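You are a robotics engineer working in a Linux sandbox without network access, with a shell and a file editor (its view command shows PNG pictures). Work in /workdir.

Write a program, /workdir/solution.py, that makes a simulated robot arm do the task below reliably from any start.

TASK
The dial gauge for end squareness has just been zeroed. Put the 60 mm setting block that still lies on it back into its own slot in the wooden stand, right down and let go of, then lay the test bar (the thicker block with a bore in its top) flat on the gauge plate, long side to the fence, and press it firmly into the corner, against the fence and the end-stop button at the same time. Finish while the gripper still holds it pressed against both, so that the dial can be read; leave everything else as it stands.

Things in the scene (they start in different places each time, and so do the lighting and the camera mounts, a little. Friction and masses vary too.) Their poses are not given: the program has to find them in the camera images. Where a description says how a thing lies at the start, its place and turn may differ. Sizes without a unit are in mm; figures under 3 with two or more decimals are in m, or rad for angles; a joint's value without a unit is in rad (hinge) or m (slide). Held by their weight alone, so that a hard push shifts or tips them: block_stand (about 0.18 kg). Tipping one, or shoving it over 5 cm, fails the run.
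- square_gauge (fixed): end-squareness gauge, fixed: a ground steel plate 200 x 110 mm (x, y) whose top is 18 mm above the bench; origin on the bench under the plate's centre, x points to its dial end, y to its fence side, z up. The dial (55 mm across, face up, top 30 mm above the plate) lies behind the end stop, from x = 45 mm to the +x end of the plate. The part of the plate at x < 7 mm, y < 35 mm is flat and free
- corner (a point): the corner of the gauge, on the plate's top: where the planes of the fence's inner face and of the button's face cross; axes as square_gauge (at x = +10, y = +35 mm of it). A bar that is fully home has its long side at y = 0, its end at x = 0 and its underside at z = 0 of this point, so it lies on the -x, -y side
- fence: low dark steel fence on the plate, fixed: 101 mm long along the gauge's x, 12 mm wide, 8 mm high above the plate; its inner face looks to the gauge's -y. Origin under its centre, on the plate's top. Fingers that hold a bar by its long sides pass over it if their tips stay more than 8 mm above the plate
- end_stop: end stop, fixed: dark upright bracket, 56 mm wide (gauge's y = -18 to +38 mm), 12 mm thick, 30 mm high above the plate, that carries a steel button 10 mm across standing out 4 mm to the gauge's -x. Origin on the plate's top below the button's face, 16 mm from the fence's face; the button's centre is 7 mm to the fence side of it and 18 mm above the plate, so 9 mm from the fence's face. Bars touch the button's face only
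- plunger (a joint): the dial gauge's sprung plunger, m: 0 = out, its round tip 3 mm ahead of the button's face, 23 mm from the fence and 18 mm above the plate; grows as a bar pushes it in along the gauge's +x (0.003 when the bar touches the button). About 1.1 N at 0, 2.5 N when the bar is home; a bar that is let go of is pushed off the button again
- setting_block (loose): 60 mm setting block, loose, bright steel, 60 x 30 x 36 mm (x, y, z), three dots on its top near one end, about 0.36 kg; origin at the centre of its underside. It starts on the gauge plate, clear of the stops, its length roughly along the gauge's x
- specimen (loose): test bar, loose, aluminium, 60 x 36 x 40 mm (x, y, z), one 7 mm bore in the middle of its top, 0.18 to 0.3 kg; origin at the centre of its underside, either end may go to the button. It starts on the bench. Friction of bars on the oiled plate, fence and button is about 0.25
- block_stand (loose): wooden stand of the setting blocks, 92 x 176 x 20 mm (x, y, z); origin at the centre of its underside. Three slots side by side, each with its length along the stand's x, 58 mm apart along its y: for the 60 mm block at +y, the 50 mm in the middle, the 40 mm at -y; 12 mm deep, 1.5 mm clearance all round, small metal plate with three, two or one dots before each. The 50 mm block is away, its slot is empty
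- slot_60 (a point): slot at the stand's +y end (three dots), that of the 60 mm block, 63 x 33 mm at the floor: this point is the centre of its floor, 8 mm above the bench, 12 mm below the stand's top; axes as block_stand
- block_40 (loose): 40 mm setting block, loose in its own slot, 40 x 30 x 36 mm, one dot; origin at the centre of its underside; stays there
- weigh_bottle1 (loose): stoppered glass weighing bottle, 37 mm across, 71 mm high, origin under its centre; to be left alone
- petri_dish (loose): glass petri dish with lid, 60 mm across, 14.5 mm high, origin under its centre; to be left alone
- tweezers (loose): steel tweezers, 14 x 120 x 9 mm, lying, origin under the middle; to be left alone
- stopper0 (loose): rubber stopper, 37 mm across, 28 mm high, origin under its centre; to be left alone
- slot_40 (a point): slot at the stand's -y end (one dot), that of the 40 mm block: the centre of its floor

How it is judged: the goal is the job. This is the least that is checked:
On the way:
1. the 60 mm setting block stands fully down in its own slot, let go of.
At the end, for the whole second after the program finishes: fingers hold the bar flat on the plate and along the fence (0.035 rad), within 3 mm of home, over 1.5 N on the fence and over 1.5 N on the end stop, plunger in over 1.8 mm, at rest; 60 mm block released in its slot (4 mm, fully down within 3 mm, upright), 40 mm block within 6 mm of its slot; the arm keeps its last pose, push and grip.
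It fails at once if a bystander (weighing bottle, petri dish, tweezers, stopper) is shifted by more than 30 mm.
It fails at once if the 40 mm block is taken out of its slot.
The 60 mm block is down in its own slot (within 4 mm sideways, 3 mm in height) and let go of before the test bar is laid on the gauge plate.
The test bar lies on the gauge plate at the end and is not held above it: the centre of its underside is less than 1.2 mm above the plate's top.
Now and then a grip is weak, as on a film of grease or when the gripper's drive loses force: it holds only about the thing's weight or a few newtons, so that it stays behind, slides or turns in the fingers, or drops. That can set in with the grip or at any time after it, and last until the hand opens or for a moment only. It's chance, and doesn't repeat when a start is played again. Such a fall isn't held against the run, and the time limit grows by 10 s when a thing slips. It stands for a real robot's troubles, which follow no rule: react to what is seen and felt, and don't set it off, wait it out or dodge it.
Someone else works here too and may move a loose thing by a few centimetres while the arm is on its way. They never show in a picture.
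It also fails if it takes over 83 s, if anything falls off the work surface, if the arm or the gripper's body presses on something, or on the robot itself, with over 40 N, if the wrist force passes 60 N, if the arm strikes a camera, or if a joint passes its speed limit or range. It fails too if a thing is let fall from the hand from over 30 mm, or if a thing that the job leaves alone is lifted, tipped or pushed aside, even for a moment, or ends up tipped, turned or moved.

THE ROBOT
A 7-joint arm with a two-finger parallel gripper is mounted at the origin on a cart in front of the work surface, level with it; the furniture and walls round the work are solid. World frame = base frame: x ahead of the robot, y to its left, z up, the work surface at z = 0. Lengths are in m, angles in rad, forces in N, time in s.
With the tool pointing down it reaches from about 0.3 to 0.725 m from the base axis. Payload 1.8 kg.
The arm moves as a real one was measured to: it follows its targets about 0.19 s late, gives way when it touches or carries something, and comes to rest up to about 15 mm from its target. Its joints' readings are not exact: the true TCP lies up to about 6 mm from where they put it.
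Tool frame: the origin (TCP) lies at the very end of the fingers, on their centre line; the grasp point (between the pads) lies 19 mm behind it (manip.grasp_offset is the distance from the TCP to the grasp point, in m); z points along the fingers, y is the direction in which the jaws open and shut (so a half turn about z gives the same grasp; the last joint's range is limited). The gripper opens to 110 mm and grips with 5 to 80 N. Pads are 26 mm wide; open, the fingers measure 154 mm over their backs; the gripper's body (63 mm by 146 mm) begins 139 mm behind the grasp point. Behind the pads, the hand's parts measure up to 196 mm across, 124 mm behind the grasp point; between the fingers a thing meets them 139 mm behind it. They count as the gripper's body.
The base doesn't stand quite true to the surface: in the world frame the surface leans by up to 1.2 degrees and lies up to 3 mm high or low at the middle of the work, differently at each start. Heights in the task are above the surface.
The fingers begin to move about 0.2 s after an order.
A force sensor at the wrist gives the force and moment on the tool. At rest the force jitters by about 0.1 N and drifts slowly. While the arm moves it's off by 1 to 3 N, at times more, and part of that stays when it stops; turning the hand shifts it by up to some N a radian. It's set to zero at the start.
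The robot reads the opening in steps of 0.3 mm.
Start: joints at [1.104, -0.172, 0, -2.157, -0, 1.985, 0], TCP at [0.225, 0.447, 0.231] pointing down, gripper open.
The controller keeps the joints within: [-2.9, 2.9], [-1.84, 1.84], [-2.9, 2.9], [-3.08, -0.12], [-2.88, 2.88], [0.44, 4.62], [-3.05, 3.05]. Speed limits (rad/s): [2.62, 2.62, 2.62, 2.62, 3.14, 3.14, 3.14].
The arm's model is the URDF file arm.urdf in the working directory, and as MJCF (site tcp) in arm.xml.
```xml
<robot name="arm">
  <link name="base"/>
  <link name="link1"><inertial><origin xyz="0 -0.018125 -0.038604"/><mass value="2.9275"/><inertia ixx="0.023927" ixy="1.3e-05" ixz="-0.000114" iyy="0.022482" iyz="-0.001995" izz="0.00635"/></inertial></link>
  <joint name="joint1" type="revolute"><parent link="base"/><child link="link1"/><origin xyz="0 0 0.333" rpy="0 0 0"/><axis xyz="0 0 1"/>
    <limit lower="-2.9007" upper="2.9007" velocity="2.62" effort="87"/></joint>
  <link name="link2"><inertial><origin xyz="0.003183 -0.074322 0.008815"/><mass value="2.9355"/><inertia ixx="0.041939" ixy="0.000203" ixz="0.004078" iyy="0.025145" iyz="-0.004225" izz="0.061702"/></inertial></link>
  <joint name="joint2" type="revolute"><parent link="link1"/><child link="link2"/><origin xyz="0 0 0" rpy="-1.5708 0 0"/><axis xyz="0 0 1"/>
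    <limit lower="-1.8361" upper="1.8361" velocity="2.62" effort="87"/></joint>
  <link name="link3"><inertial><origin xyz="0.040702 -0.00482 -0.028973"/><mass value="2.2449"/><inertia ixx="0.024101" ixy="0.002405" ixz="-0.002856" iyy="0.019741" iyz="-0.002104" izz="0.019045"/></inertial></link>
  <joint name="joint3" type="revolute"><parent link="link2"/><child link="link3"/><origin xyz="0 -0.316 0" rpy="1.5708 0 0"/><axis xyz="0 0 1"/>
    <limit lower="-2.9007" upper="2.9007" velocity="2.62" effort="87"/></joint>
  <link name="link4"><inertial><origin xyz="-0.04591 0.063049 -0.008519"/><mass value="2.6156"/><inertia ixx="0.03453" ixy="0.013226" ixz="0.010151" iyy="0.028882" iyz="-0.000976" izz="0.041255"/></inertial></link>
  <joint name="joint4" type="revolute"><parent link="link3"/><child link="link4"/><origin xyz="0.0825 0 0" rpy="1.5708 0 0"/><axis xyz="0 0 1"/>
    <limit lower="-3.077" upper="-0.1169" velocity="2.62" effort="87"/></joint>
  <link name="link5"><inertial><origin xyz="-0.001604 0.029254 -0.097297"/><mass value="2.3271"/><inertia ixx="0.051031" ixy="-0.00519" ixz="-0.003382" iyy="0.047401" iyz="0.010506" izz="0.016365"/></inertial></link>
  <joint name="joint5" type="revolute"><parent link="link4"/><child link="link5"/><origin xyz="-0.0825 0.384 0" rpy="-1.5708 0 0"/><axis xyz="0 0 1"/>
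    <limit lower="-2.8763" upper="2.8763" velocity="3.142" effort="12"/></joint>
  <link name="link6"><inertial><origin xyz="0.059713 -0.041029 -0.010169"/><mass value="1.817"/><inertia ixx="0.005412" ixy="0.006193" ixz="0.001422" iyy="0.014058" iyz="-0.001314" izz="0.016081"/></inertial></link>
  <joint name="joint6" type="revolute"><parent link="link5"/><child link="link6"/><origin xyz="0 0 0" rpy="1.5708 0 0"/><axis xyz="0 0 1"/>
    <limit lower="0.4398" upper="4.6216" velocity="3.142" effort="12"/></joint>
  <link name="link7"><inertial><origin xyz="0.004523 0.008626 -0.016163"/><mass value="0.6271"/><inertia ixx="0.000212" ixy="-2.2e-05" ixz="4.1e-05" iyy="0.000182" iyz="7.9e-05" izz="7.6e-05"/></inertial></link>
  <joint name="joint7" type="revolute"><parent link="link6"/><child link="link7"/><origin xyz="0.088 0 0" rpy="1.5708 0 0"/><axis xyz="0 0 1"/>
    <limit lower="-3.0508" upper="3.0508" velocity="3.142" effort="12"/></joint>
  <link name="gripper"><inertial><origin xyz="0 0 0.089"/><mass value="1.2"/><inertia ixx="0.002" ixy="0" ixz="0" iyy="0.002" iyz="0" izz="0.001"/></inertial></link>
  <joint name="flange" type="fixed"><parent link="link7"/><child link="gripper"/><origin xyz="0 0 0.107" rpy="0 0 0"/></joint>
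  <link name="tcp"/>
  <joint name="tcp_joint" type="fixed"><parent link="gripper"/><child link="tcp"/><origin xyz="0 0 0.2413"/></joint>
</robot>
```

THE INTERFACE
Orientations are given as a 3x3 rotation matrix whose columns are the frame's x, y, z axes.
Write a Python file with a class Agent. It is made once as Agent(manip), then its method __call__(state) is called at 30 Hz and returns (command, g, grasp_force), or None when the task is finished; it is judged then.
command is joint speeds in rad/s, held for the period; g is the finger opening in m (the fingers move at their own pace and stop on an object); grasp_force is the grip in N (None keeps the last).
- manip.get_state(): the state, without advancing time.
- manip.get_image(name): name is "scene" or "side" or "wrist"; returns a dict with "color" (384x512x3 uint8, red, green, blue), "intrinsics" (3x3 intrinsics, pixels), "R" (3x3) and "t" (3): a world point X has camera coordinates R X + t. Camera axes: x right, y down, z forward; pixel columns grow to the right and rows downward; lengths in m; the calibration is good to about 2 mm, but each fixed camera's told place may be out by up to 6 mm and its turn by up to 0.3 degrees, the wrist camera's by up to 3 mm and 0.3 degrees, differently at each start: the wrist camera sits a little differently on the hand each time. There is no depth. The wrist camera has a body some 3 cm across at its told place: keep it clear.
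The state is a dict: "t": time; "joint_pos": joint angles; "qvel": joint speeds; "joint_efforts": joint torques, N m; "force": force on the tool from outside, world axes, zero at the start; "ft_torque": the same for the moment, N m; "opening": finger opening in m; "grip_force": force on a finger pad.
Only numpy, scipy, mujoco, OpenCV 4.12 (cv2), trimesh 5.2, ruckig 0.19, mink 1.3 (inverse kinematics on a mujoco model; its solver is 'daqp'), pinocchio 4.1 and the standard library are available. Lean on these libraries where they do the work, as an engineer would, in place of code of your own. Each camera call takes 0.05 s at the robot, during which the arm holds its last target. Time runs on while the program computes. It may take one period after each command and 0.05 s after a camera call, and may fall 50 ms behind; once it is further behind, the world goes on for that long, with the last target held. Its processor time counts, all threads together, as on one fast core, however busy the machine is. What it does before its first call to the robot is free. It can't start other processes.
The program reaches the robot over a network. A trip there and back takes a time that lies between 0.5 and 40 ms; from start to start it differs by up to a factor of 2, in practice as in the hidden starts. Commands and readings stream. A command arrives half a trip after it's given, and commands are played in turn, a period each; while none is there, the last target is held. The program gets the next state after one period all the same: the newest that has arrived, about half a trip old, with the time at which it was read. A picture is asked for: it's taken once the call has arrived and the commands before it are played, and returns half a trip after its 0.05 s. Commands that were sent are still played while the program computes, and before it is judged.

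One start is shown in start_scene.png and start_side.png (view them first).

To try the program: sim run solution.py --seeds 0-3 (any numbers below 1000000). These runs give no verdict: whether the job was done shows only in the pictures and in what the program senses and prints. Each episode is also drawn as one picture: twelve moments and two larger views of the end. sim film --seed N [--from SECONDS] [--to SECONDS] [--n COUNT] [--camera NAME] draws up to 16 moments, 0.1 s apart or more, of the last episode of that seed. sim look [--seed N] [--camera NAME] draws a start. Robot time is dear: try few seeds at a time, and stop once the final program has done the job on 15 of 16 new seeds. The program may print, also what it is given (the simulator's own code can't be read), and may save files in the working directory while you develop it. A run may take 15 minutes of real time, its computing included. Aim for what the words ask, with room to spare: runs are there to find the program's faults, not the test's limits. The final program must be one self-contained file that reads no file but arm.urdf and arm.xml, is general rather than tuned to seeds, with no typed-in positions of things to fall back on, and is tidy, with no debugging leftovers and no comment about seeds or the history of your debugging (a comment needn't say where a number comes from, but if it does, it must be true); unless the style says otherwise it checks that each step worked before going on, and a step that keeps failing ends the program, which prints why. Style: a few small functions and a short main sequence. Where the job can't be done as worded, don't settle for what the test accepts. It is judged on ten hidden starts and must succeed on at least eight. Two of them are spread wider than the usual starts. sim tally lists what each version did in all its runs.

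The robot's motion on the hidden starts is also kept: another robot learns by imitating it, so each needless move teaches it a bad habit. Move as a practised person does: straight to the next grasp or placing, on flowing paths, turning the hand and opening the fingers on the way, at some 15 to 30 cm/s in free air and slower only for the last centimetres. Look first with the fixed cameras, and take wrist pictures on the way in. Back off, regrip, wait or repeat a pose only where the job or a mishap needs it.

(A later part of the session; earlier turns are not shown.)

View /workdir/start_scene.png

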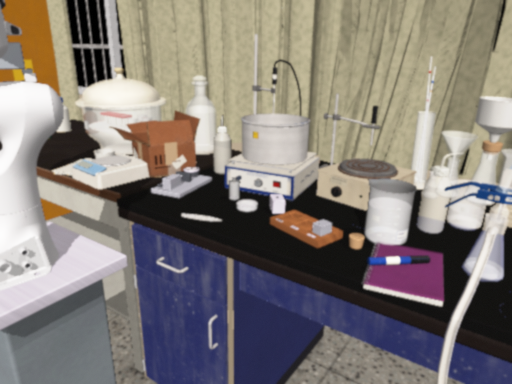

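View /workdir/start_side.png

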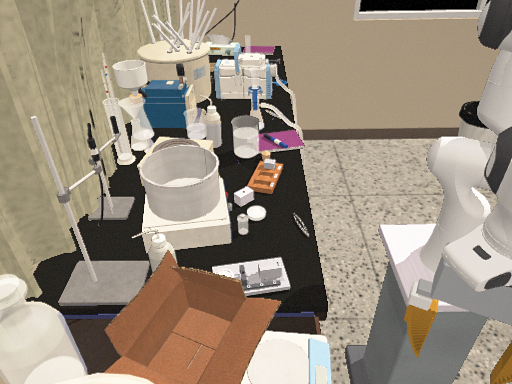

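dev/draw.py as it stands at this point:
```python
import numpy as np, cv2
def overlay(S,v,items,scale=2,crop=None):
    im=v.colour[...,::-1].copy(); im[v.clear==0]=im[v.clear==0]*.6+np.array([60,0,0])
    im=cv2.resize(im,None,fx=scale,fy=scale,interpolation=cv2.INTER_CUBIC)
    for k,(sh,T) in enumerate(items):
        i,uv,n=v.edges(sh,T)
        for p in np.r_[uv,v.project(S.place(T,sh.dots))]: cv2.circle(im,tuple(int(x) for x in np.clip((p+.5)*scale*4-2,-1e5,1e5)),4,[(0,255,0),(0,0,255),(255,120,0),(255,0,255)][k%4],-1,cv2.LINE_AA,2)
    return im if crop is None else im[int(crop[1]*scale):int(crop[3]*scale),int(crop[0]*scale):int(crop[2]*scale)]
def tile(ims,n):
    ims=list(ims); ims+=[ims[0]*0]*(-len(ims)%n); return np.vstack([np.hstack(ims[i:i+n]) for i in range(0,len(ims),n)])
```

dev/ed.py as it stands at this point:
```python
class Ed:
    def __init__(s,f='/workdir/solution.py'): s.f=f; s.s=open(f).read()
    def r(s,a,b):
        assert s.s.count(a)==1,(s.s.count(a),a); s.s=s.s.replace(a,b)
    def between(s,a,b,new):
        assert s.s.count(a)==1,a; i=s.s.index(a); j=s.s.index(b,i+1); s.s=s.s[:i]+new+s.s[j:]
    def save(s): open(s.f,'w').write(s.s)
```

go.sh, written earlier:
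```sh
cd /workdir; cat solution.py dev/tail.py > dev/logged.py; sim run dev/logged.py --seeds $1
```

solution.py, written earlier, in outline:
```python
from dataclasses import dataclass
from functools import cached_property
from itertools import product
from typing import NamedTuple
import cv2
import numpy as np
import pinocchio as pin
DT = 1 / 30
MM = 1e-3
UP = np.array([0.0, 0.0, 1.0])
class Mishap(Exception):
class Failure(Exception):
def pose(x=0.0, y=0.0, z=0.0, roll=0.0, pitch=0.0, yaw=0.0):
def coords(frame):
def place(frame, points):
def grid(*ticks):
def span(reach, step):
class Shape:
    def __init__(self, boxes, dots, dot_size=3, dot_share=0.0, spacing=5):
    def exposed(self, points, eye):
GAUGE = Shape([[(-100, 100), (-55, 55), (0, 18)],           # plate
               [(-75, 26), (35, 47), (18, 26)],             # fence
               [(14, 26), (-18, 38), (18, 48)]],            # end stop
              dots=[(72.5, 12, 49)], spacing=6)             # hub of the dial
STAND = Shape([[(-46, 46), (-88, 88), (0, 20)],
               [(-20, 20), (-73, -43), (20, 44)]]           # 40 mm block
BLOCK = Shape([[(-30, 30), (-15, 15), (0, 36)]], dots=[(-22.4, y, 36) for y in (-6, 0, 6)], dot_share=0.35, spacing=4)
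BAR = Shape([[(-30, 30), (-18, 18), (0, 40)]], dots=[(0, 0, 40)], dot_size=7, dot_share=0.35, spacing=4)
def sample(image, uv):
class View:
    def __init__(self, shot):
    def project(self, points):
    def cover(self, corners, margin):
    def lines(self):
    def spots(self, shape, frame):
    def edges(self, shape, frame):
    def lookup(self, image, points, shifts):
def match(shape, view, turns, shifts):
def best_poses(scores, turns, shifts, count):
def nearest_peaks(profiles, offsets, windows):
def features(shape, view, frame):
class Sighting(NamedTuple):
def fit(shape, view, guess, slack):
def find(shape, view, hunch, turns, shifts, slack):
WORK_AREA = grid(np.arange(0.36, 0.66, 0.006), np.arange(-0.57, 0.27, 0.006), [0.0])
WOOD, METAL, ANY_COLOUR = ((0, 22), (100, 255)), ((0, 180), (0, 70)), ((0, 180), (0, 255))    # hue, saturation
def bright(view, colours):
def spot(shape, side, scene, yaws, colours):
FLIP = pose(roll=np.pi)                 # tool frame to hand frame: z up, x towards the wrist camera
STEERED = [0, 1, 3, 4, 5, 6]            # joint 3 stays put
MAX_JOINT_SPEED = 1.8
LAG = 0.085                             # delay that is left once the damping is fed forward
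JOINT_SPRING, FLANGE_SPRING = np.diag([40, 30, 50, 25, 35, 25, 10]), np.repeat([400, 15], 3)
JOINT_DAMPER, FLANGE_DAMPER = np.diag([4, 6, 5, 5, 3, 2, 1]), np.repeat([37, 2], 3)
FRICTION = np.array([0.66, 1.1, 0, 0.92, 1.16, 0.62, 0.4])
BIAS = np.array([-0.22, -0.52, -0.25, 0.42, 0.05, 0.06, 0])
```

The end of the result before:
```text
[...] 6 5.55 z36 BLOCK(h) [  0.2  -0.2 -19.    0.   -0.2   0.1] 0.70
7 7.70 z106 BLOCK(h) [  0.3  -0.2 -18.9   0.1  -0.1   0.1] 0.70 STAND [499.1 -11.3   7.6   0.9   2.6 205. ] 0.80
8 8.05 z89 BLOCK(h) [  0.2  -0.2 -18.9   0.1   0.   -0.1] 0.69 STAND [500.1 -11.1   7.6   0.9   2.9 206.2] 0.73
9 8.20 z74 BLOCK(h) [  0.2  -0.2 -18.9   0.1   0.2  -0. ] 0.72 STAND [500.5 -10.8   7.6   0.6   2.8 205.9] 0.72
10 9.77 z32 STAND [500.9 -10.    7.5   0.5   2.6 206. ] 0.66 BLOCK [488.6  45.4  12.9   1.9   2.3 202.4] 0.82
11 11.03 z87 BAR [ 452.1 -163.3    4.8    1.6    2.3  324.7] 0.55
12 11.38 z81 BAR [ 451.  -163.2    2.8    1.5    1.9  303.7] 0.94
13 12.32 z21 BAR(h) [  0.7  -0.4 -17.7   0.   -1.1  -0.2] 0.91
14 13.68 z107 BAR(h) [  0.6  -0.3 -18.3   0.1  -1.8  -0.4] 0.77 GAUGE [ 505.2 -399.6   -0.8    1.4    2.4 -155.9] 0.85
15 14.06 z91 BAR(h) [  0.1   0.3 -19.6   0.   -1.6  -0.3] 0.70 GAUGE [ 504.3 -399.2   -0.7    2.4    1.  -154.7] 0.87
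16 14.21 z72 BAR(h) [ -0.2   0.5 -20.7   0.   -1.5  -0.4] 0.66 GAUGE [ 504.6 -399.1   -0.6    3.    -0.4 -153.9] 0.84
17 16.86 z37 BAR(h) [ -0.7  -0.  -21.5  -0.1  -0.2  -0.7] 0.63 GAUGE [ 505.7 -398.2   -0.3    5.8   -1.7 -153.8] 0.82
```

```bash
cd /workdir && export OMP_NUM_THREADS=1; cat > dev/false.py <<'E'
import sys,pickle,time,glob
sys.path.insert(0,'/workdir')
from solution import *
import solution as S
from draw import *
np.set_printoptions(precision=2,suppress=True,linewidth=200)
rng=np.random.default_rng(0); ims=[]; true=[]; wrong=[]
class M:
    def __init__(s,L): s.L=L
    def get_image(s,n): return [x for x in s.L['shots'] if x['name']==n][0]
    def get_state(s): return s.L['ticks'][0]
for fn in sorted(glob.glob('data/run_*.pkl')):
    L=pickle.load(open(fn,'rb')); J=Scene(M(L),Arm(M(L))); J.survey()
    lim=min([f['shot'] for f in L['finds'] if f['name']=='BAR' and f['slack'][0]<.01]+[99])
    F=[f for f in L['finds'] if f['slack'][0]>=.01 and f['shot']<lim]
    B=[f for f in F if f['name']=='BAR']
    if not B: continue
    g=[f for f in F if f['name']=='GAUGE'][:3]; J.gauge.pose=pin.SE3(max(g,key=lambda f:f['support'])['T']); J.stand.pose=pin.SE3([f for f in F if f['name']=='STAND'][1]['T'])
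    X=pin.SE3(B[-1]['T']); t=J.bar
    for f in B:
        v=View(L['shots'][f['shot']]); v.clear=np.unpackbits(f['clear']).reshape(384,512); got=0
        for k in range(14):
            a=rng.uniform(0,7); r=rng.uniform(.004,.07)
            t.pose=X*pose(r*np.cos(a),r*np.sin(a),rng.normal()*.003,yaw=rng.uniform(-1,1)*.25)
            ok=J.sight(t,v,reach=0.075+0.03*(k%3)); d=coords(X.actInv(t.pose)); good=np.hypot(*d[:2])<.004 and abs(np.sin(d[5]))<.06
            if ok and not good:
                print(fn,f['shot'],'WRONG',d*1e3,'%.2f vs %.2f'%(t.support,f['support'])); wrong.append(t.support)
                if not got: ims.append(overlay(S,v,[(t.shape,t.pose)],1,(0,0,512,384)))
                got=1
            if ok and good: true.append(t.support)
print(len(true),np.percentile(true,[0,1,5,25,50]),len(wrong),sorted(wrong))
if ims: cv2.imwrite('pics/t.png',tile(ims[:12],4))
E
python3 dev/false.py
```

```text
data/run_31227.pkl 11 WRONG [-104.89   69.4     0.94    2.7    -1.14 -250.39] 0.67 vs 0.55
data/run_33963.pkl 11 WRONG [ -45.41  108.65   -2.36    0.03   -3.19 -428.03] 0.60 vs 0.28
data/run_33963.pkl 11 WRONG [ -47.54  109.56   -5.4     1.26   -2.94 -810.85] 0.63 vs 0.28
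data/run_47262.pkl 16 WRONG [  4.26   0.24  12.42  -4.16 -10.15  27.35] 0.82 vs 0.71
data/run_47262.pkl 16 WRONG [  4.19   0.15  10.18  -4.14 -10.16  24.72] 0.81 vs 0.71
data/run_47262.pkl 16 WRONG [  4.79  -0.07   4.    -4.14 -10.3   18.26] 0.76 vs 0.71
data/run_47262.pkl 16 WRONG [  4.17   0.11   8.96  -4.13 -10.17  22.62] 0.81 vs 0.71
data/run_47262.pkl 16 WRONG [  4.3    0.17  10.18  -4.19 -10.15  29.82] 0.81 vs 0.71
data/run_47262.pkl 16 WRONG [  4.09   0.02   6.72  -4.13 -10.19  20.25] 0.80 vs 0.71
data/run_47262.pkl 16 WRONG [  4.72   0.07   7.83  -4.16 -10.27  21.91] 0.80 vs 0.71
data/run_47262.pkl 16 WRONG [  4.14   0.16  10.34  -4.11 -10.16  23.6 ] 0.82 vs 0.71
data/run_47262.pkl 16 WRONG [  4.26   0.17  10.55  -4.13 -10.18  24.45] 0.82 vs 0.71
data/run_47262.pkl 16 WRONG [  4.23   0.21  11.71  -4.15 -10.15  26.72] 0.82 vs 0.71
data/run_47262.pkl 16 WRONG [  4.72   0.06   7.52  -4.14 -10.27  19.94] 0.80 vs 0.71
459 [0.58 0.58 0.84 0.93 0.95] 14 [np.float64(0.5984320435608879), np.float64(0.6265679422372317), np.float64(0.6657569976538319), np.float64(0.7580332838398249), np.float64(0.7967438244521575), np.float64(0.7980560928795384), np.float64(0.7996414629960246), np.float64(0.8064932600711292), np.float64(0.8107728434878905), np.float64(0.8124746456281512), np.float64(0.8165901097704577), np.float64(0.8176995777890118), np.float64(0.8199128575192178), np.float64(0.8218944718317188)]
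```

View /workdir/pics/t.png

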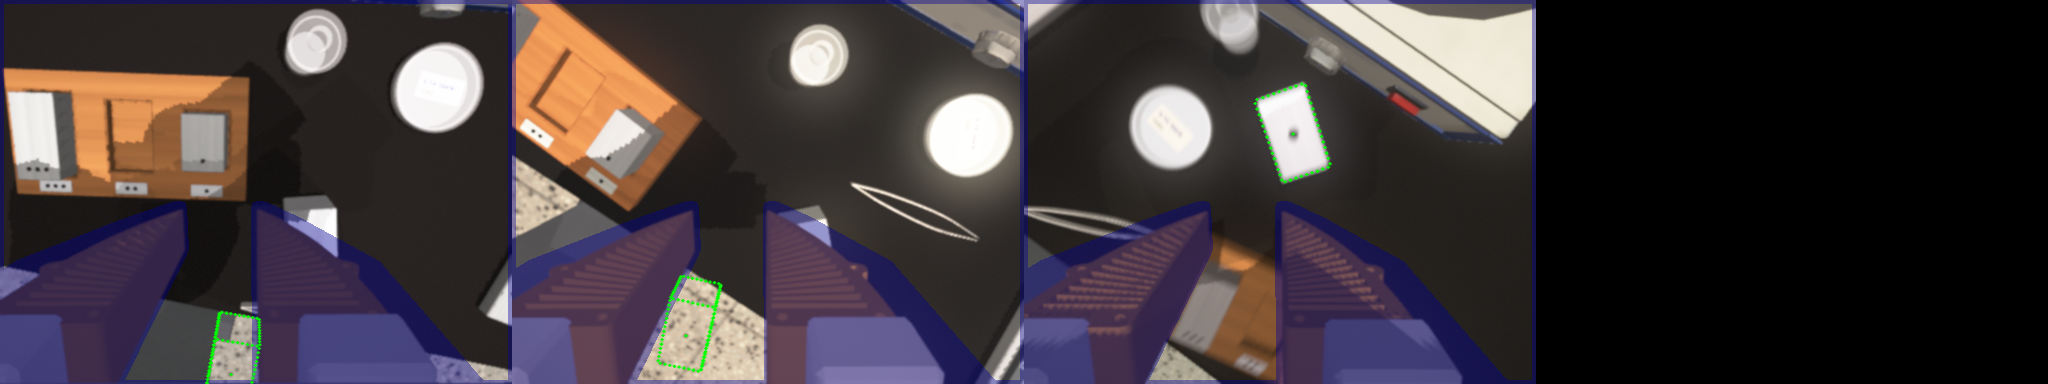

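```bash
cd /workdir && export OMP_NUM_THREADS=1; python3 - <<'E'
import pickle,glob,numpy as np
for fn in sorted(glob.glob('data/run_*.pkl')):
    L=pickle.load(open(fn,'rb'))
    print(fn[9:14],' '.join('%s%.2f'%('p' if f['T'][2,3]>.011 else '',f['support']) for f in L['finds'] if f['name']=='BAR' and f['slack'][0]>=.01))
E
python3 - <<'E'
import sys; sys.path.insert(0,'dev')
from ed import Ed
e=Ed()
e.r("""        if thing.support > thing.needs:
            thing.pose = found
        return thing.support > thing.needs
""","""        needs = SEEN_ON_BENCH if thing.weight and not self.ground(found.translation) else thing.needs
        if thing.support > needs:
            thing.pose = found
        return thing.support > needs
""")
e.r("""# least support for a held thing, in place or shifted
""","""# least support for a held thing, in place or shifted,
SEEN_ON_BENCH = 0.72                                    # and for one that stands out against the dark bench
""")
e.save()
E
python3 dev/false.py | tail -3
```

```text
27433 0.94 0.96
31227 0.55 0.94
32878 0.97 0.91
33057 0.99 0.96 p0.76 p0.74 p0.82 p0.63 p0.53 p0.75 p0.66 p0.61 p0.77 p0.57 p0.58 p0.74
33511 
33963 0.28 0.97
35073 0.48 0.96 0.95
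35205 0.97 0.93
39563 
39689 0.59 0.95
41253 
42402 
47188 0.82 0.94 0.43 0.97 0.97 0.95 0.90 0.97 0.96
47262 0.71 0.94 0.93 p0.65 p0.74 p0.81
49563 p0.23 0.97 0.97 0.94
53137 0.94 0.85
53234 0.97 0.95
55458 0.40 0.88 0.92 p0.79 p0.79 p0.86
55965 0.24 0.96 0.91
58450 0.96 0.94
59692 0.95 0.96
data/run_47262.pkl 16 WRONG [  4.23   0.21  11.71  -4.15 -10.15  26.72] 0.82 vs 0.71
data/run_47262.pkl 16 WRONG [  4.72   0.06   7.52  -4.14 -10.27  19.94] 0.80 vs 0.71
451 [0.79 0.83 0.85 0.93 0.95] 11 [np.float64(0.7580332838398249), np.float64(0.7967438244521575), np.float64(0.7980560928795384), np.float64(0.7996414629960246), np.float64(0.8064932600711292), np.float64(0.8107728434878905), np.float64(0.8124746456281512), np.float64(0.8165901097704577), np.float64(0.8176995777890118), np.float64(0.8199128575192178), np.float64(0.8218944718317188)]
```

```bash
cd /workdir && sim run solution.py --seeds 200-207
```

```text
seed 200: ran (16.53 s, 0.62 s of it while the program computed)
  peaks (forces smoothed over 0.04 s; joint_speed as a share of its limit): {'wrist_N': 15.85, 'joint_speed': 0.28}
  printed:
    Done: the setting block is in its slot and the test bar is pressed home.
seed 201: ran (17.0 s, 0.61 s of it while the program computed)
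  peaks (forces smoothed over 0.04 s; joint_speed as a share of its limit): {'wrist_N': 16.1, 'joint_speed': 0.28}
  printed:
    Done: the setting block is in its slot and the test bar is pressed home.
seed 202: ran (16.95 s, 0.58 s of it while the program computed)
  peaks (forces smoothed over 0.04 s; joint_speed as a share of its limit): {'wrist_N': 15.8, 'joint_speed': 0.49}
  printed:
    Done: the setting block is in its slot and the test bar is pressed home.
seed 203: ran (16.47 s, 0.5 s of it while the program computed)
  peaks (forces smoothed over 0.04 s; joint_speed as a share of its limit): {'wrist_N': 16.23, 'joint_speed': 0.5}; upsets: ['specimen was moved 23 mm at 5.3 s']
  printed:
    Done: the setting block is in its slot and the test bar is pressed home.
seed 204: ran (16.45 s, 0.47 s of it while the program computed)
  peaks (forces smoothed over 0.04 s; joint_speed as a share of its limit): {'wrist_N': 15.4, 'joint_speed': 0.54}
  printed:
    Done: the setting block is in its slot and the test bar is pressed home.
seed 205: ran (16.75 s, 0.47 s of it while the program computed)
  peaks (forces smoothed over 0.04 s; joint_speed as a share of its limit): {'wrist_N': 15.22, 'joint_speed': 0.45}; upsets: ['specimen was moved 21 mm at 5.1 s']
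  printed:
    Done: the setting block is in its slot and the test bar is pressed home.
seed 206: ran (17.54 s, 0.49 s of it while the program computed)
  peaks (forces smoothed over 0.04 s; joint_speed as a share of its limit): {'wrist_N': 15.89, 'joint_speed': 0.48}; upsets: ['specimen was moved 22 mm at 5.1 s']
  printed:
    6.9 s: the setting block missed its slot
    Done: the setting block is in its slot and the test bar is pressed home.
seed 207: ran (17.75 s, 0.47 s of it while the program computed)
  peaks (forces smoothed over 0.04 s; joint_speed as a share of its limit): {'wrist_N': 15.95, 'joint_speed': 0.46}; upsets: ['specimen was moved 16 mm at 3.0 s']
  printed:
    Done: the setting block is in its slot and the test bar is pressed home.
seed 200 drawn, picture: /workdir/pics/film_91_200.png
seed 201 drawn, picture: /workdir/pics/film_91_201.png
seed 202 drawn, picture: /workdir/pics/film_91_202.png
seed 203 drawn, picture: /workdir/pics/film_91_203.png
seed 204 drawn, picture: /workdir/pics/film_91_204.png
seed 205 drawn, picture: /workdir/pics/film_91_205.png
seed 206 drawn, picture: /workdir/pics/film_91_206.png
seed 207 drawn, picture: /workdir/pics/film_91_207.png
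8 run
```

View /workdir/pics/film_91_206.png

```bash
cd /workdir && sim film --seed 206 --from 5.6 --to 9.0 --n 16 --camera wrist; python3 - <<'E'
import cv2,numpy as np
ims=[cv2.imread('pics/film_91_%d.png'%s) for s in range(200,208)]
print(ims[0].shape)
c=[i[675:,:600] for i in ims]
cv2.imwrite('pics/t.png',cv2.resize(np.vstack([np.hstack(c[:4]),np.hstack(c[4:])]),None,fx=.83,fy=.83,interpolation=cv2.INTER_AREA))
E
```

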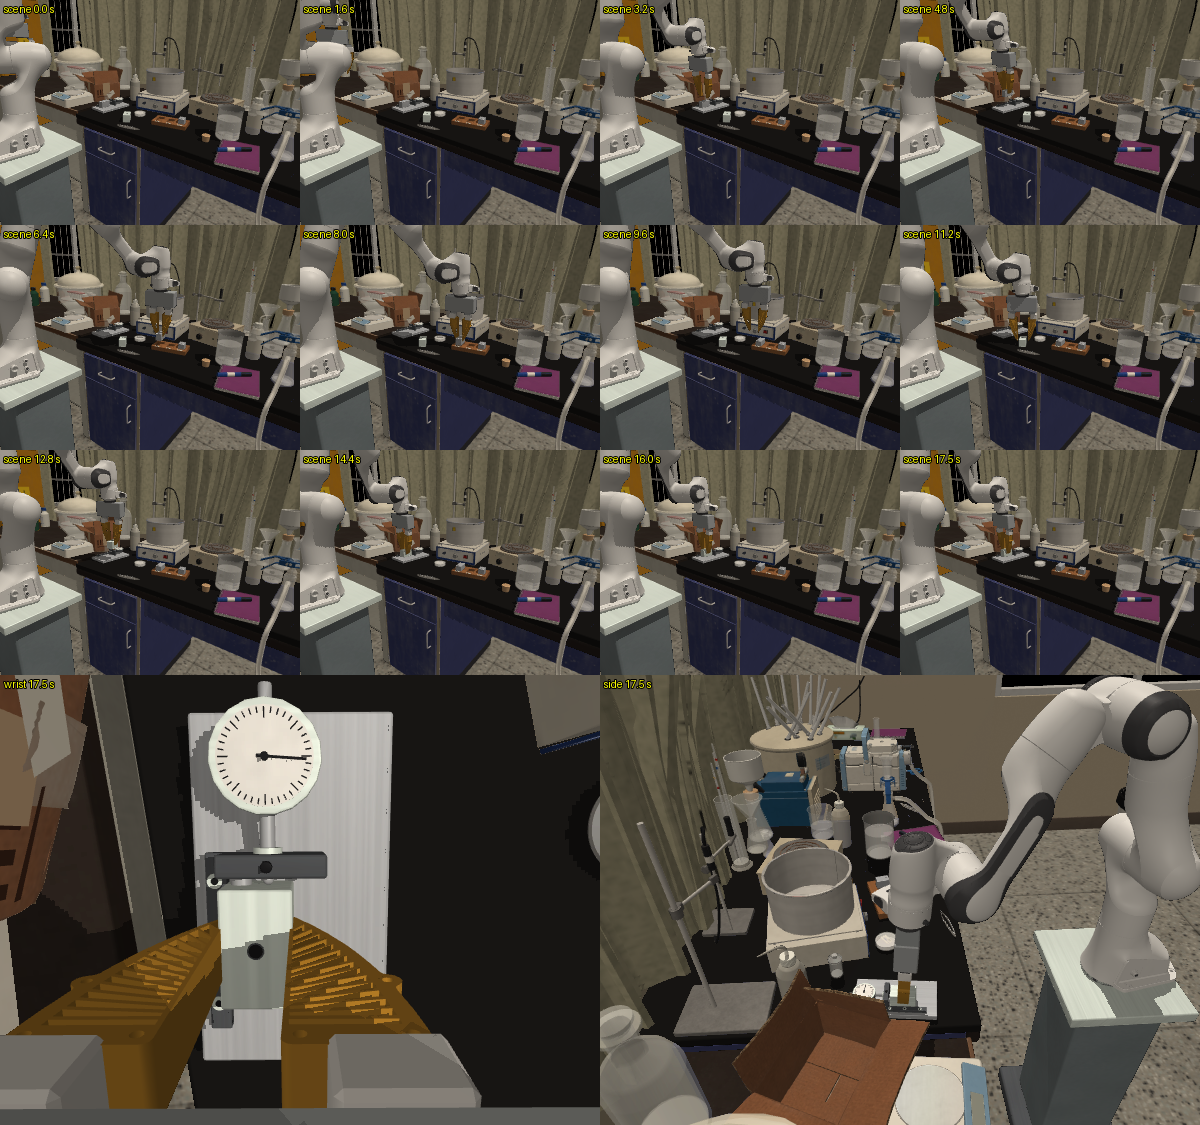

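```text
picture: /workdir/pics/part_0_206.png
(1125, 1200, 3)
```

View /workdir/pics/part_0_206.png

View /workdir/pics/t.png

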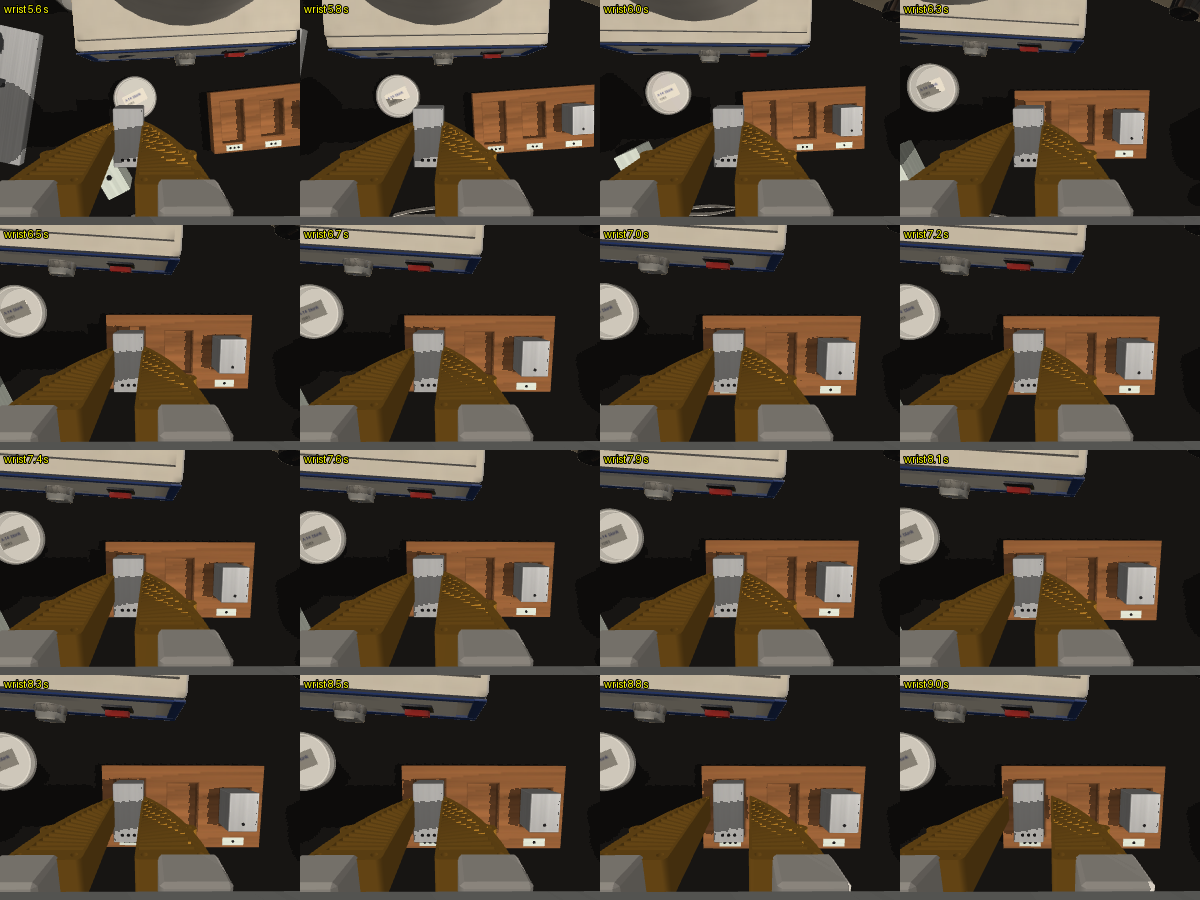

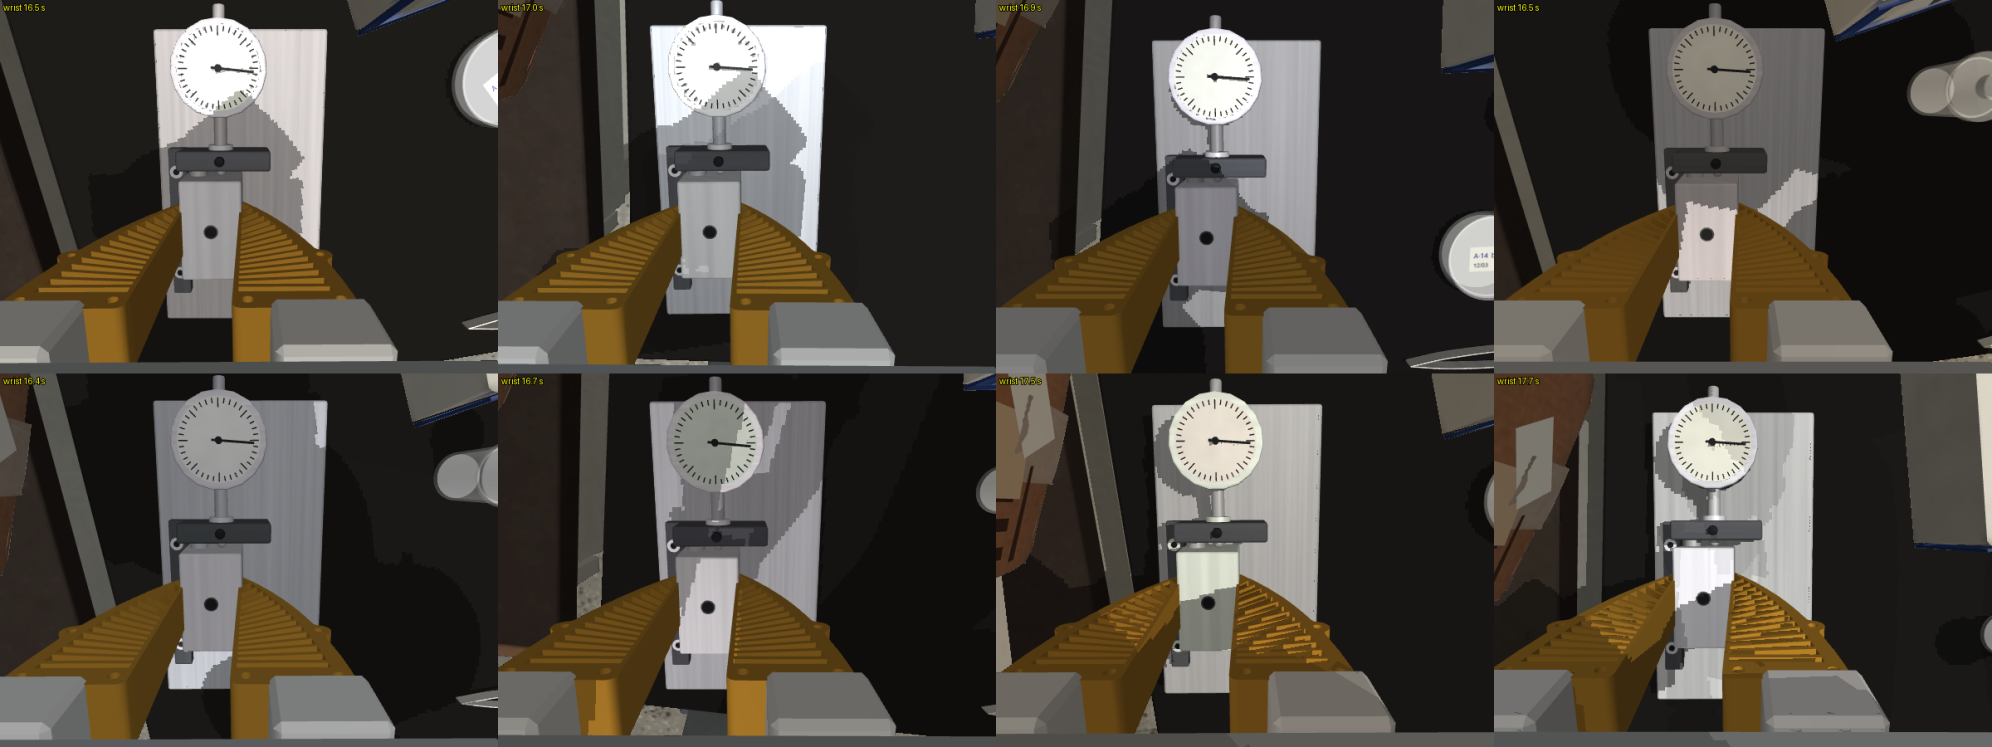

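```bash
cd /workdir && sh dev/go.sh 206 | tee /tmp/o; K=$(grep -o 'log [0-9]*' /tmp/o | cut -d' ' -f2); OMP_NUM_THREADS=1 python3 dev/show.py $K 5 9.5
```

```text
seed 206: ran (17.54 s, 0.49 s of it while the program computed)
  peaks (forces smoothed over 0.04 s; joint_speed as a share of its limit): {'wrist_N': 15.89, 'joint_speed': 0.48}; upsets: ['specimen was moved 22 mm at 5.1 s']
  printed:
    6.9 s: the setting block missed its slot
    slot [-0.07 -0.28 -1.62  0.36  0.09 -9.37] 0.84
    home [ 0.23 -0.13 -0.19 -0.31  0.51 -0.95] 0.76 felt [12.04  9.9  -6.27]
    Done: the setting block is in its slot and the test bar is pressed home.
    log 39603
seed 206 drawn, picture: /workdir/pics/film_92_206.png
1 run
6 5.96 z107 BLOCK(h) [ -3.4  -1.  -19.5  -0.4 103.   -2.7] 0.74 STAND [ 568.1 -339.4    1.3  -12.5   -7.1  227.5] 0.68
7 6.31 z82 BLOCK(h) [ -3.5  -0.7 -19.9  -0.5 103.   -2.3] 0.77 STAND [ 567.2 -338.4   -0.2  -12.5   -7.1  231.5] 0.73
8 6.96 z37 BLOCK(h) [ -3.6  -0.8 -19.9  -0.5 103.   -3.1] 0.70 STAND [ 567.2 -337.5   -0.2  -12.4   -7.   230.5] 0.77
9 7.21 z35 BLOCK(h) [ -3.7  -0.8 -20.2  -0.7 103.2  -4. ] 0.69 STAND [ 567.4 -337.6    0.4  -12.4   -7.   230.3] 0.76
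10 8.86 z25 STAND [ 567.2 -337.4    0.   -11.9   -7.1  231.7] 0.80 BLOCK [ 553.5 -281.6    4.2  -11.5   -7.2  222.4] 0.84
```

View /workdir/pics/plot.png

```bash
cd /workdir && OMP_NUM_THREADS=1 python3 - <<'E'
import pickle,numpy as np
np.set_printoptions(precision=1,suppress=True,linewidth=200)
L=pickle.load(open('data/run_39603.pkl','rb'))
for x in L['ticks']:
    if 6.1<x['t']<8.7: print('%.2f'%x['t'],x['hand']*1e3,(x['hand']-x['ref'])[:3]*1e3,x['force'],x['ft_torque']*10)
E
```

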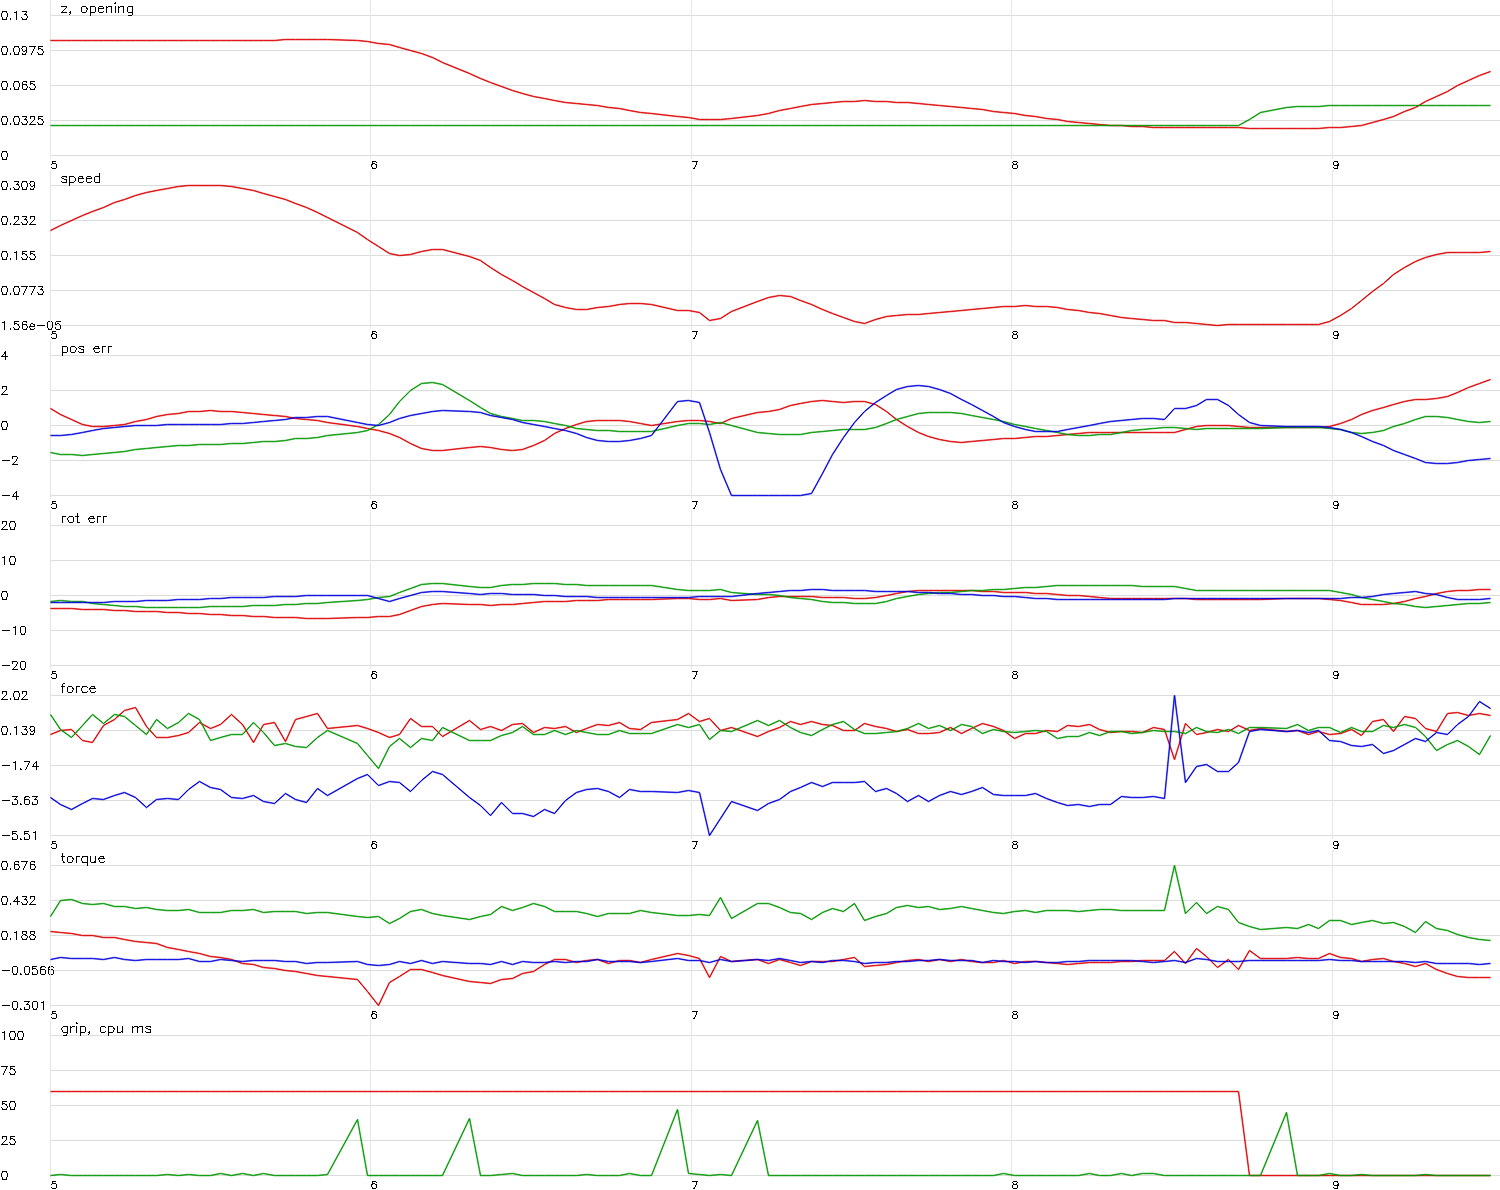

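```text
6.12 [ 550.  -254.    97.3   -6.2 -103.6  195.7] [-1.1  2.   0.5] [ 0.8 -0.8 -3.1] [-0.5  3.5 -0.1]
6.16 [ 550.5 -258.1   94.    -6.9 -103.4  202.2] [-1.3  2.3  0.7] [ 0.3 -0.3 -2.6] [-0.5  3.6  0.1]
6.19 [ 551.2 -262.1   90.3   -8.4 -104.   209.2] [-1.5  2.5  0.8] [ 0.3 -0.4 -2.1] [-0.7  3.4 -0.1]
6.22 [ 551.9 -265.9   86.3  -10.5 -105.   215.9] [-1.5  2.3  0.9] [-0.2  0.3 -2.3] [-1.   3.3  0. ]
6.31 [ 553.4 -273.8   75.5  -14.7 -107.6  227.3] [-1.3  1.4  0.8] [ 0.6 -0.4 -3.5] [-1.4  3.  -0.1]
6.34 [ 553.7 -276.2   71.1  -15.4 -108.   229.1] [-1.2  1.   0.7] [ 0.2 -0.4 -3.9] [-1.4  3.2 -0.1]
6.38 [ 553.9 -278.    67.   -15.5 -108.   230.1] [-1.3  0.7  0.6] [ 0.3 -0.5 -4.5] [-1.5  3.3 -0.2]
6.41 [ 553.8 -279.3   63.3  -15.3 -107.4  230.8] [-1.4  0.5  0.4] [ 0.1 -0.1 -3.7] [-1.2  3.8  0. ]
6.44 [ 553.9 -280.3   59.9  -15.1 -107.2  231.2] [-1.5  0.4  0.3] [ 0.4 -0.  -4.4] [-1.2  3.6 -0.2]
6.47 [ 553.9 -280.8   56.9  -14.9 -107.1  231.7] [-1.4  0.3  0.1] [ 0.5  0.3 -4.4] [-0.8  3.8  0. ]
6.51 [ 553.9 -281.1   54.3  -14.6 -106.9  232.4] [-1.2  0.2  0. ] [ 0.  -0.1 -4.5] [-0.7  4.1 -0.1]
6.54 [ 554.1 -281.2   52.2  -14.4 -106.9  233.1] [-0.9  0.2 -0.1] [ 0.3 -0.1 -4.1] [-0.2  3.8 -0.1]
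6.58 [ 554.2 -281.2   50.5  -14.2 -106.9  233.7] [-0.5  0.1 -0.2] [ 0.2  0.1 -4.3] [0.2 3.5 0. ]
6.61 [ 554.4 -281.3   49.2  -14.1 -107.   234.1] [-0.2 -0.1 -0.3] [ 0.3 -0.1 -3.7] [ 0.2  3.5 -0. ]
6.64 [ 554.5 -281.3   48.   -14.1 -107.2  234.4] [ 0.  -0.2 -0.5] [-0.   0.1 -3.2] [-0.   3.5  0. ]
6.67 [ 554.6 -281.4   46.9  -14.  -107.3  234.4] [ 0.2 -0.3 -0.7] [ 0.2  0.  -3.1] [0.1 3.4 0. ]
6.71 [ 554.7 -281.4   45.7  -13.9 -107.3  234.4] [ 0.3 -0.3 -0.9] [ 0.5 -0.1 -3. ] [0.2 3.2 0.1]
6.74 [ 554.7 -281.5   44.4  -13.8 -107.3  234.3] [ 0.3 -0.3 -0.9] [ 0.4 -0.1 -3.2] [-0.1  3.4  0. ]
6.78 [ 554.7 -281.5   43.   -13.7 -107.3  234.3] [ 0.2 -0.4 -0.9] [ 0.6  0.1 -3.5] [0.1 3.4 0. ]
6.81 [ 554.6 -281.5   41.4  -13.7 -107.3  234.3] [ 0.2 -0.4 -0.9] [ 0.2 -0.  -3.1] [ 0.1  3.4 -0. ]
6.84 [ 554.5 -281.5   39.9  -13.6 -107.3  234.3] [ 0.1 -0.4 -0.8] [ 0.2 -0.1 -3.1] [-0.   3.6 -0. ]
6.88 [ 554.4 -281.5   38.3  -13.6 -107.3  234.3] [-0.  -0.4 -0.6] [ 0.6 -0.1 -3.2] [ 0.2  3.5 -0. ]
6.96 [ 554.6 -281.2   35.4  -13.3 -108.5  234.2] [ 0.2 -0.   1.3] [ 0.7  0.4 -3.2] [0.6 3.2 0.2]
6.99 [ 554.7 -281.    34.4  -13.4 -108.8  234.4] [0.3 0.1 1.4] [ 1.   0.3 -3.1] [0.5 3.3 0.1]
7.03 [ 554.7 -281.1   33.3  -13.6 -109.   234.5] [0.3 0.1 1.3] [ 0.6  0.4 -3.2] [0.3 3.3 0.1]
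7.06 [ 554.6 -281.1   32.6  -13.7 -108.9  234.4] [ 0.2  0.1 -0.4] [ 0.7 -0.3 -5.5] [-1.1  3.2 -0. ]
7.09 [ 554.5 -281.    32.6  -13.3 -108.5  234.5] [ 0.1  0.1 -2.6] [ 0.1  0.1 -4.6] [0.4 4.5 0.2]
7.12 [ 554.8 -281.    33.5  -13.9 -109.3  234.6] [ 0.4 -0.1 -4.4] [ 0.3  0.  -3.7] [-0.  3.  0.]
7.21 [ 555.2 -280.9   36.8  -13.6 -109.9  235.2] [ 0.7 -0.4 -6.6] [-0.2  0.7 -4.2] [0.1 4.1 0.1]
7.24 [ 555.3 -280.8   38.7  -13.1 -109.9  235.5] [ 0.8 -0.5 -6.7] [ 0.   0.4 -3.8] [-0.1  4.1  0.1]
7.28 [ 555.5 -280.7   40.9  -12.8 -110.1  235.8] [ 0.9 -0.6 -6.4] [ 0.3  0.7 -3.6] [0.2 3.8 0.2]
7.31 [ 555.7 -280.6   43.   -12.7 -110.6  236.1] [ 1.1 -0.6 -5.8] [ 0.6  0.3 -3.1] [-0.   3.5  0.1]
7.34 [ 555.8 -280.5   45.   -12.7 -111.   236.2] [ 1.3 -0.5 -4.9] [ 0.4 -0.  -2.9] [-0.2  3.3 -0. ]
7.38 [ 556.  -280.5   46.6  -12.7 -111.4  236.4] [ 1.3 -0.4 -3.9] [ 0.6 -0.2 -2.7] [-0.   3.   0.1]
7.41 [ 556.  -280.4   47.9  -12.9 -111.8  236.5] [ 1.4 -0.4 -2.8] [ 0.5  0.2 -2.9] [-0.   3.4 -0. ]
7.44 [ 556.  -280.4   48.9  -13.  -112.1  236.5] [ 1.3 -0.3 -1.7] [ 0.4  0.5 -2.7] [0.  3.7 0.1]
7.47 [ 556.  -280.3   49.7  -13.1 -112.3  236.6] [ 1.3 -0.2 -0.7] [ 0.1  0.6 -2.7] [0.2 3.5 0.1]
7.51 [ 556.1 -280.3   50.1  -13.2 -112.6  236.6] [ 1.3 -0.2  0.1] [ 0.1  0.2 -2.7] [0.3 4.1 0.1]
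7.54 [ 556.1 -280.4   50.2  -13.3 -112.7  236.7] [ 1.3 -0.2  0.8] [ 0.5 -0.1 -2.6] [-0.4  2.9 -0.1]
7.58 [ 556.  -280.3   50.   -13.1 -112.4  236.6] [ 1.1 -0.1  1.3] [ 0.3 -0.  -3.2] [-0.2  3.1 -0. ]
7.61 [ 555.6 -280.1   49.7  -12.6 -111.9  236.6] [0.8 0.1 1.7] [ 0.2  0.  -3. ] [-0.2  3.4 -0. ]
7.64 [ 555.1 -279.8   49.2  -11.9 -111.1  236.5] [0.3 0.3 2. ] [ 0.1  0.1 -3.3] [-0.1  3.8  0. ]
7.67 [ 554.7 -279.6   48.6  -11.4 -110.5  236.4] [-0.1  0.5  2.2] [ 0.2  0.2 -3.7] [0.1 4.  0. ]
7.71 [ 554.4 -279.5   47.9  -11.1 -110.1  236.3] [-0.4  0.6  2.3] [-0.   0.5 -3.4] [0.2 3.8 0.1]
7.74 [ 554.2 -279.4   47.1  -11.  -109.7  236.2] [-0.7  0.7  2.2] [-0.   0.2 -3.7] [0.  3.9 0.1]
7.78 [ 554.  -279.4   46.3  -11.  -109.5  236. ] [-0.8  0.7  2. ] [ 0.   0.4 -3.4] [0.1 3.7 0.2]
7.81 [ 553.9 -279.4   45.3  -11.1 -109.4  235.9] [-0.9  0.7  1.8] [ 0.3  0.1 -3.2] [0.  3.7 0.1]
7.84 [ 553.8 -279.5   44.3  -11.1 -109.2  235.8] [-1.   0.6  1.5] [-0.1  0.5 -3.4] [0.1 3.9 0.1]
7.88 [ 553.9 -279.6   43.2  -11.1 -109.   235.6] [-0.9  0.5  1.1] [ 0.2  0.3 -3.2] [0.  3.7 0.1]
7.91 [ 553.9 -279.7   42.   -11.2 -108.8  235.5] [-0.9  0.4  0.8] [ 0.5 -0.1 -3. ] [-0.   3.6 -0. ]
7.94 [ 554.  -279.8   40.8  -11.4 -108.7  235.3] [-0.8  0.3  0.5] [ 0.4  0.2 -3.3] [-0.   3.5  0.1]
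7.97 [ 554.  -280.    39.5  -11.5 -108.5  235.2] [-0.8  0.2  0.2] [ 0.1  0.  -3.4] [0.1 3.4 0.1]
8.01 [ 554.1 -280.1   38.1  -11.6 -108.3  235. ] [-0.7  0.  -0.1] [-0.3  0.  -3.4] [-0.1  3.5  0. ]
8.04 [ 554.1 -280.2   36.7  -11.7 -108.1  234.8] [-0.7 -0.1 -0.3] [-0.1  0.  -3.4] [ 0.   3.6 -0. ]
8.07 [ 554.1 -280.3   35.3  -11.8 -107.9  234.6] [-0.7 -0.2 -0.4] [-0.   0.1 -3.3] [-0.   3.5  0. ]
8.11 [ 554.2 -280.4   34.   -11.9 -107.7  234.5] [-0.6 -0.3 -0.4] [ 0.1  0.1 -3.5] [-0.1  3.6 -0. ]
8.14 [ 554.2 -280.6   32.7  -12.1 -107.6  234.3] [-0.6 -0.4 -0.3] [ 0.1 -0.3 -3.8] [-0.1  3.6 -0. ]
8.18 [ 554.3 -280.7   31.5  -12.3 -107.5  234.2] [-0.5 -0.5 -0.3] [ 0.4 -0.2 -3.9] [-0.2  3.6  0. ]
8.21 [ 554.3 -280.7   30.4  -12.5 -107.5  234.2] [-0.5 -0.6 -0.2] [ 0.3 -0.2 -3.9] [-0.1  3.5  0. ]
8.24 [ 554.4 -280.7   29.3  -12.8 -107.5  234.2] [-0.5 -0.6 -0. ] [ 0.4 -0.  -4. ] [-0.1  3.6  0.1]
8.28 [ 554.4 -280.7   28.4  -13.  -107.5  234.2] [-0.4 -0.6  0.1] [ 0.1 -0.1 -3.8] [-0.1  3.6  0.1]
8.31 [ 554.4 -280.6   27.7  -13.2 -107.5  234.3] [-0.4 -0.5  0.2] [ 0.   0.1 -3.9] [-0.   3.7  0.1]
8.34 [ 554.4 -280.6   27.   -13.4 -107.5  234.3] [-0.4 -0.4  0.3] [ 0.1  0.1 -3.4] [0.1 3.6 0.1]
8.38 [ 554.4 -280.5   26.5  -13.4 -107.6  234.3] [-0.4 -0.3  0.3] [ 0.  -0.  -3.5] [0.  3.6 0.1]
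8.41 [ 554.4 -280.4   26.1  -13.4 -107.6  234.3] [-0.4 -0.2  0.4] [ 0.  -0.  -3.5] [0.1 3.6 0. ]
8.44 [ 554.4 -280.3   25.8  -13.4 -107.7  234.3] [-0.4 -0.2  0.4] [ 0.3  0.1 -3.5] [ 0.1  3.6 -0. ]
8.47 [ 554.4 -280.3   25.4  -13.3 -107.7  234.4] [-0.4 -0.1  0.3] [ 0.2  0.  -3.5] [0.1 3.6 0. ]
8.51 [ 554.4 -280.3   25.1  -13.2 -107.8  234.4] [-0.4 -0.1  1. ] [-1.4  0.1  2. ] [0.7 6.8 0.1]
8.54 [ 554.5 -280.3   25.1  -13.3 -108.3  234.4] [-0.3 -0.2  1. ] [ 0.5 -0.  -2.7] [-0.1  3.4 -0. ]
8.57 [ 554.7 -280.4   25.1  -13.6 -108.8  234.6] [-0.1 -0.2  1.1] [-0.1  0.3 -1.8] [0.9 4.2 0.2]
8.61 [ 554.8 -280.4   25.1  -13.5 -108.9  234.6] [-0.1 -0.2  1.5] [-0.   0.  -1.7] [0.4 3.4 0.2]
8.64 [ 554.8 -280.4   25.1  -13.5 -108.9  234.6] [-0.1 -0.2  1.5] [ 0.2 -0.  -2.1] [-0.4  3.8 -0. ]
8.68 [ 554.8 -280.4   25.1  -13.5 -108.9  234.6] [-0.1 -0.2  1.1] [ 0.1  0.1 -2.1] [0.2 3.7 0.1]
```

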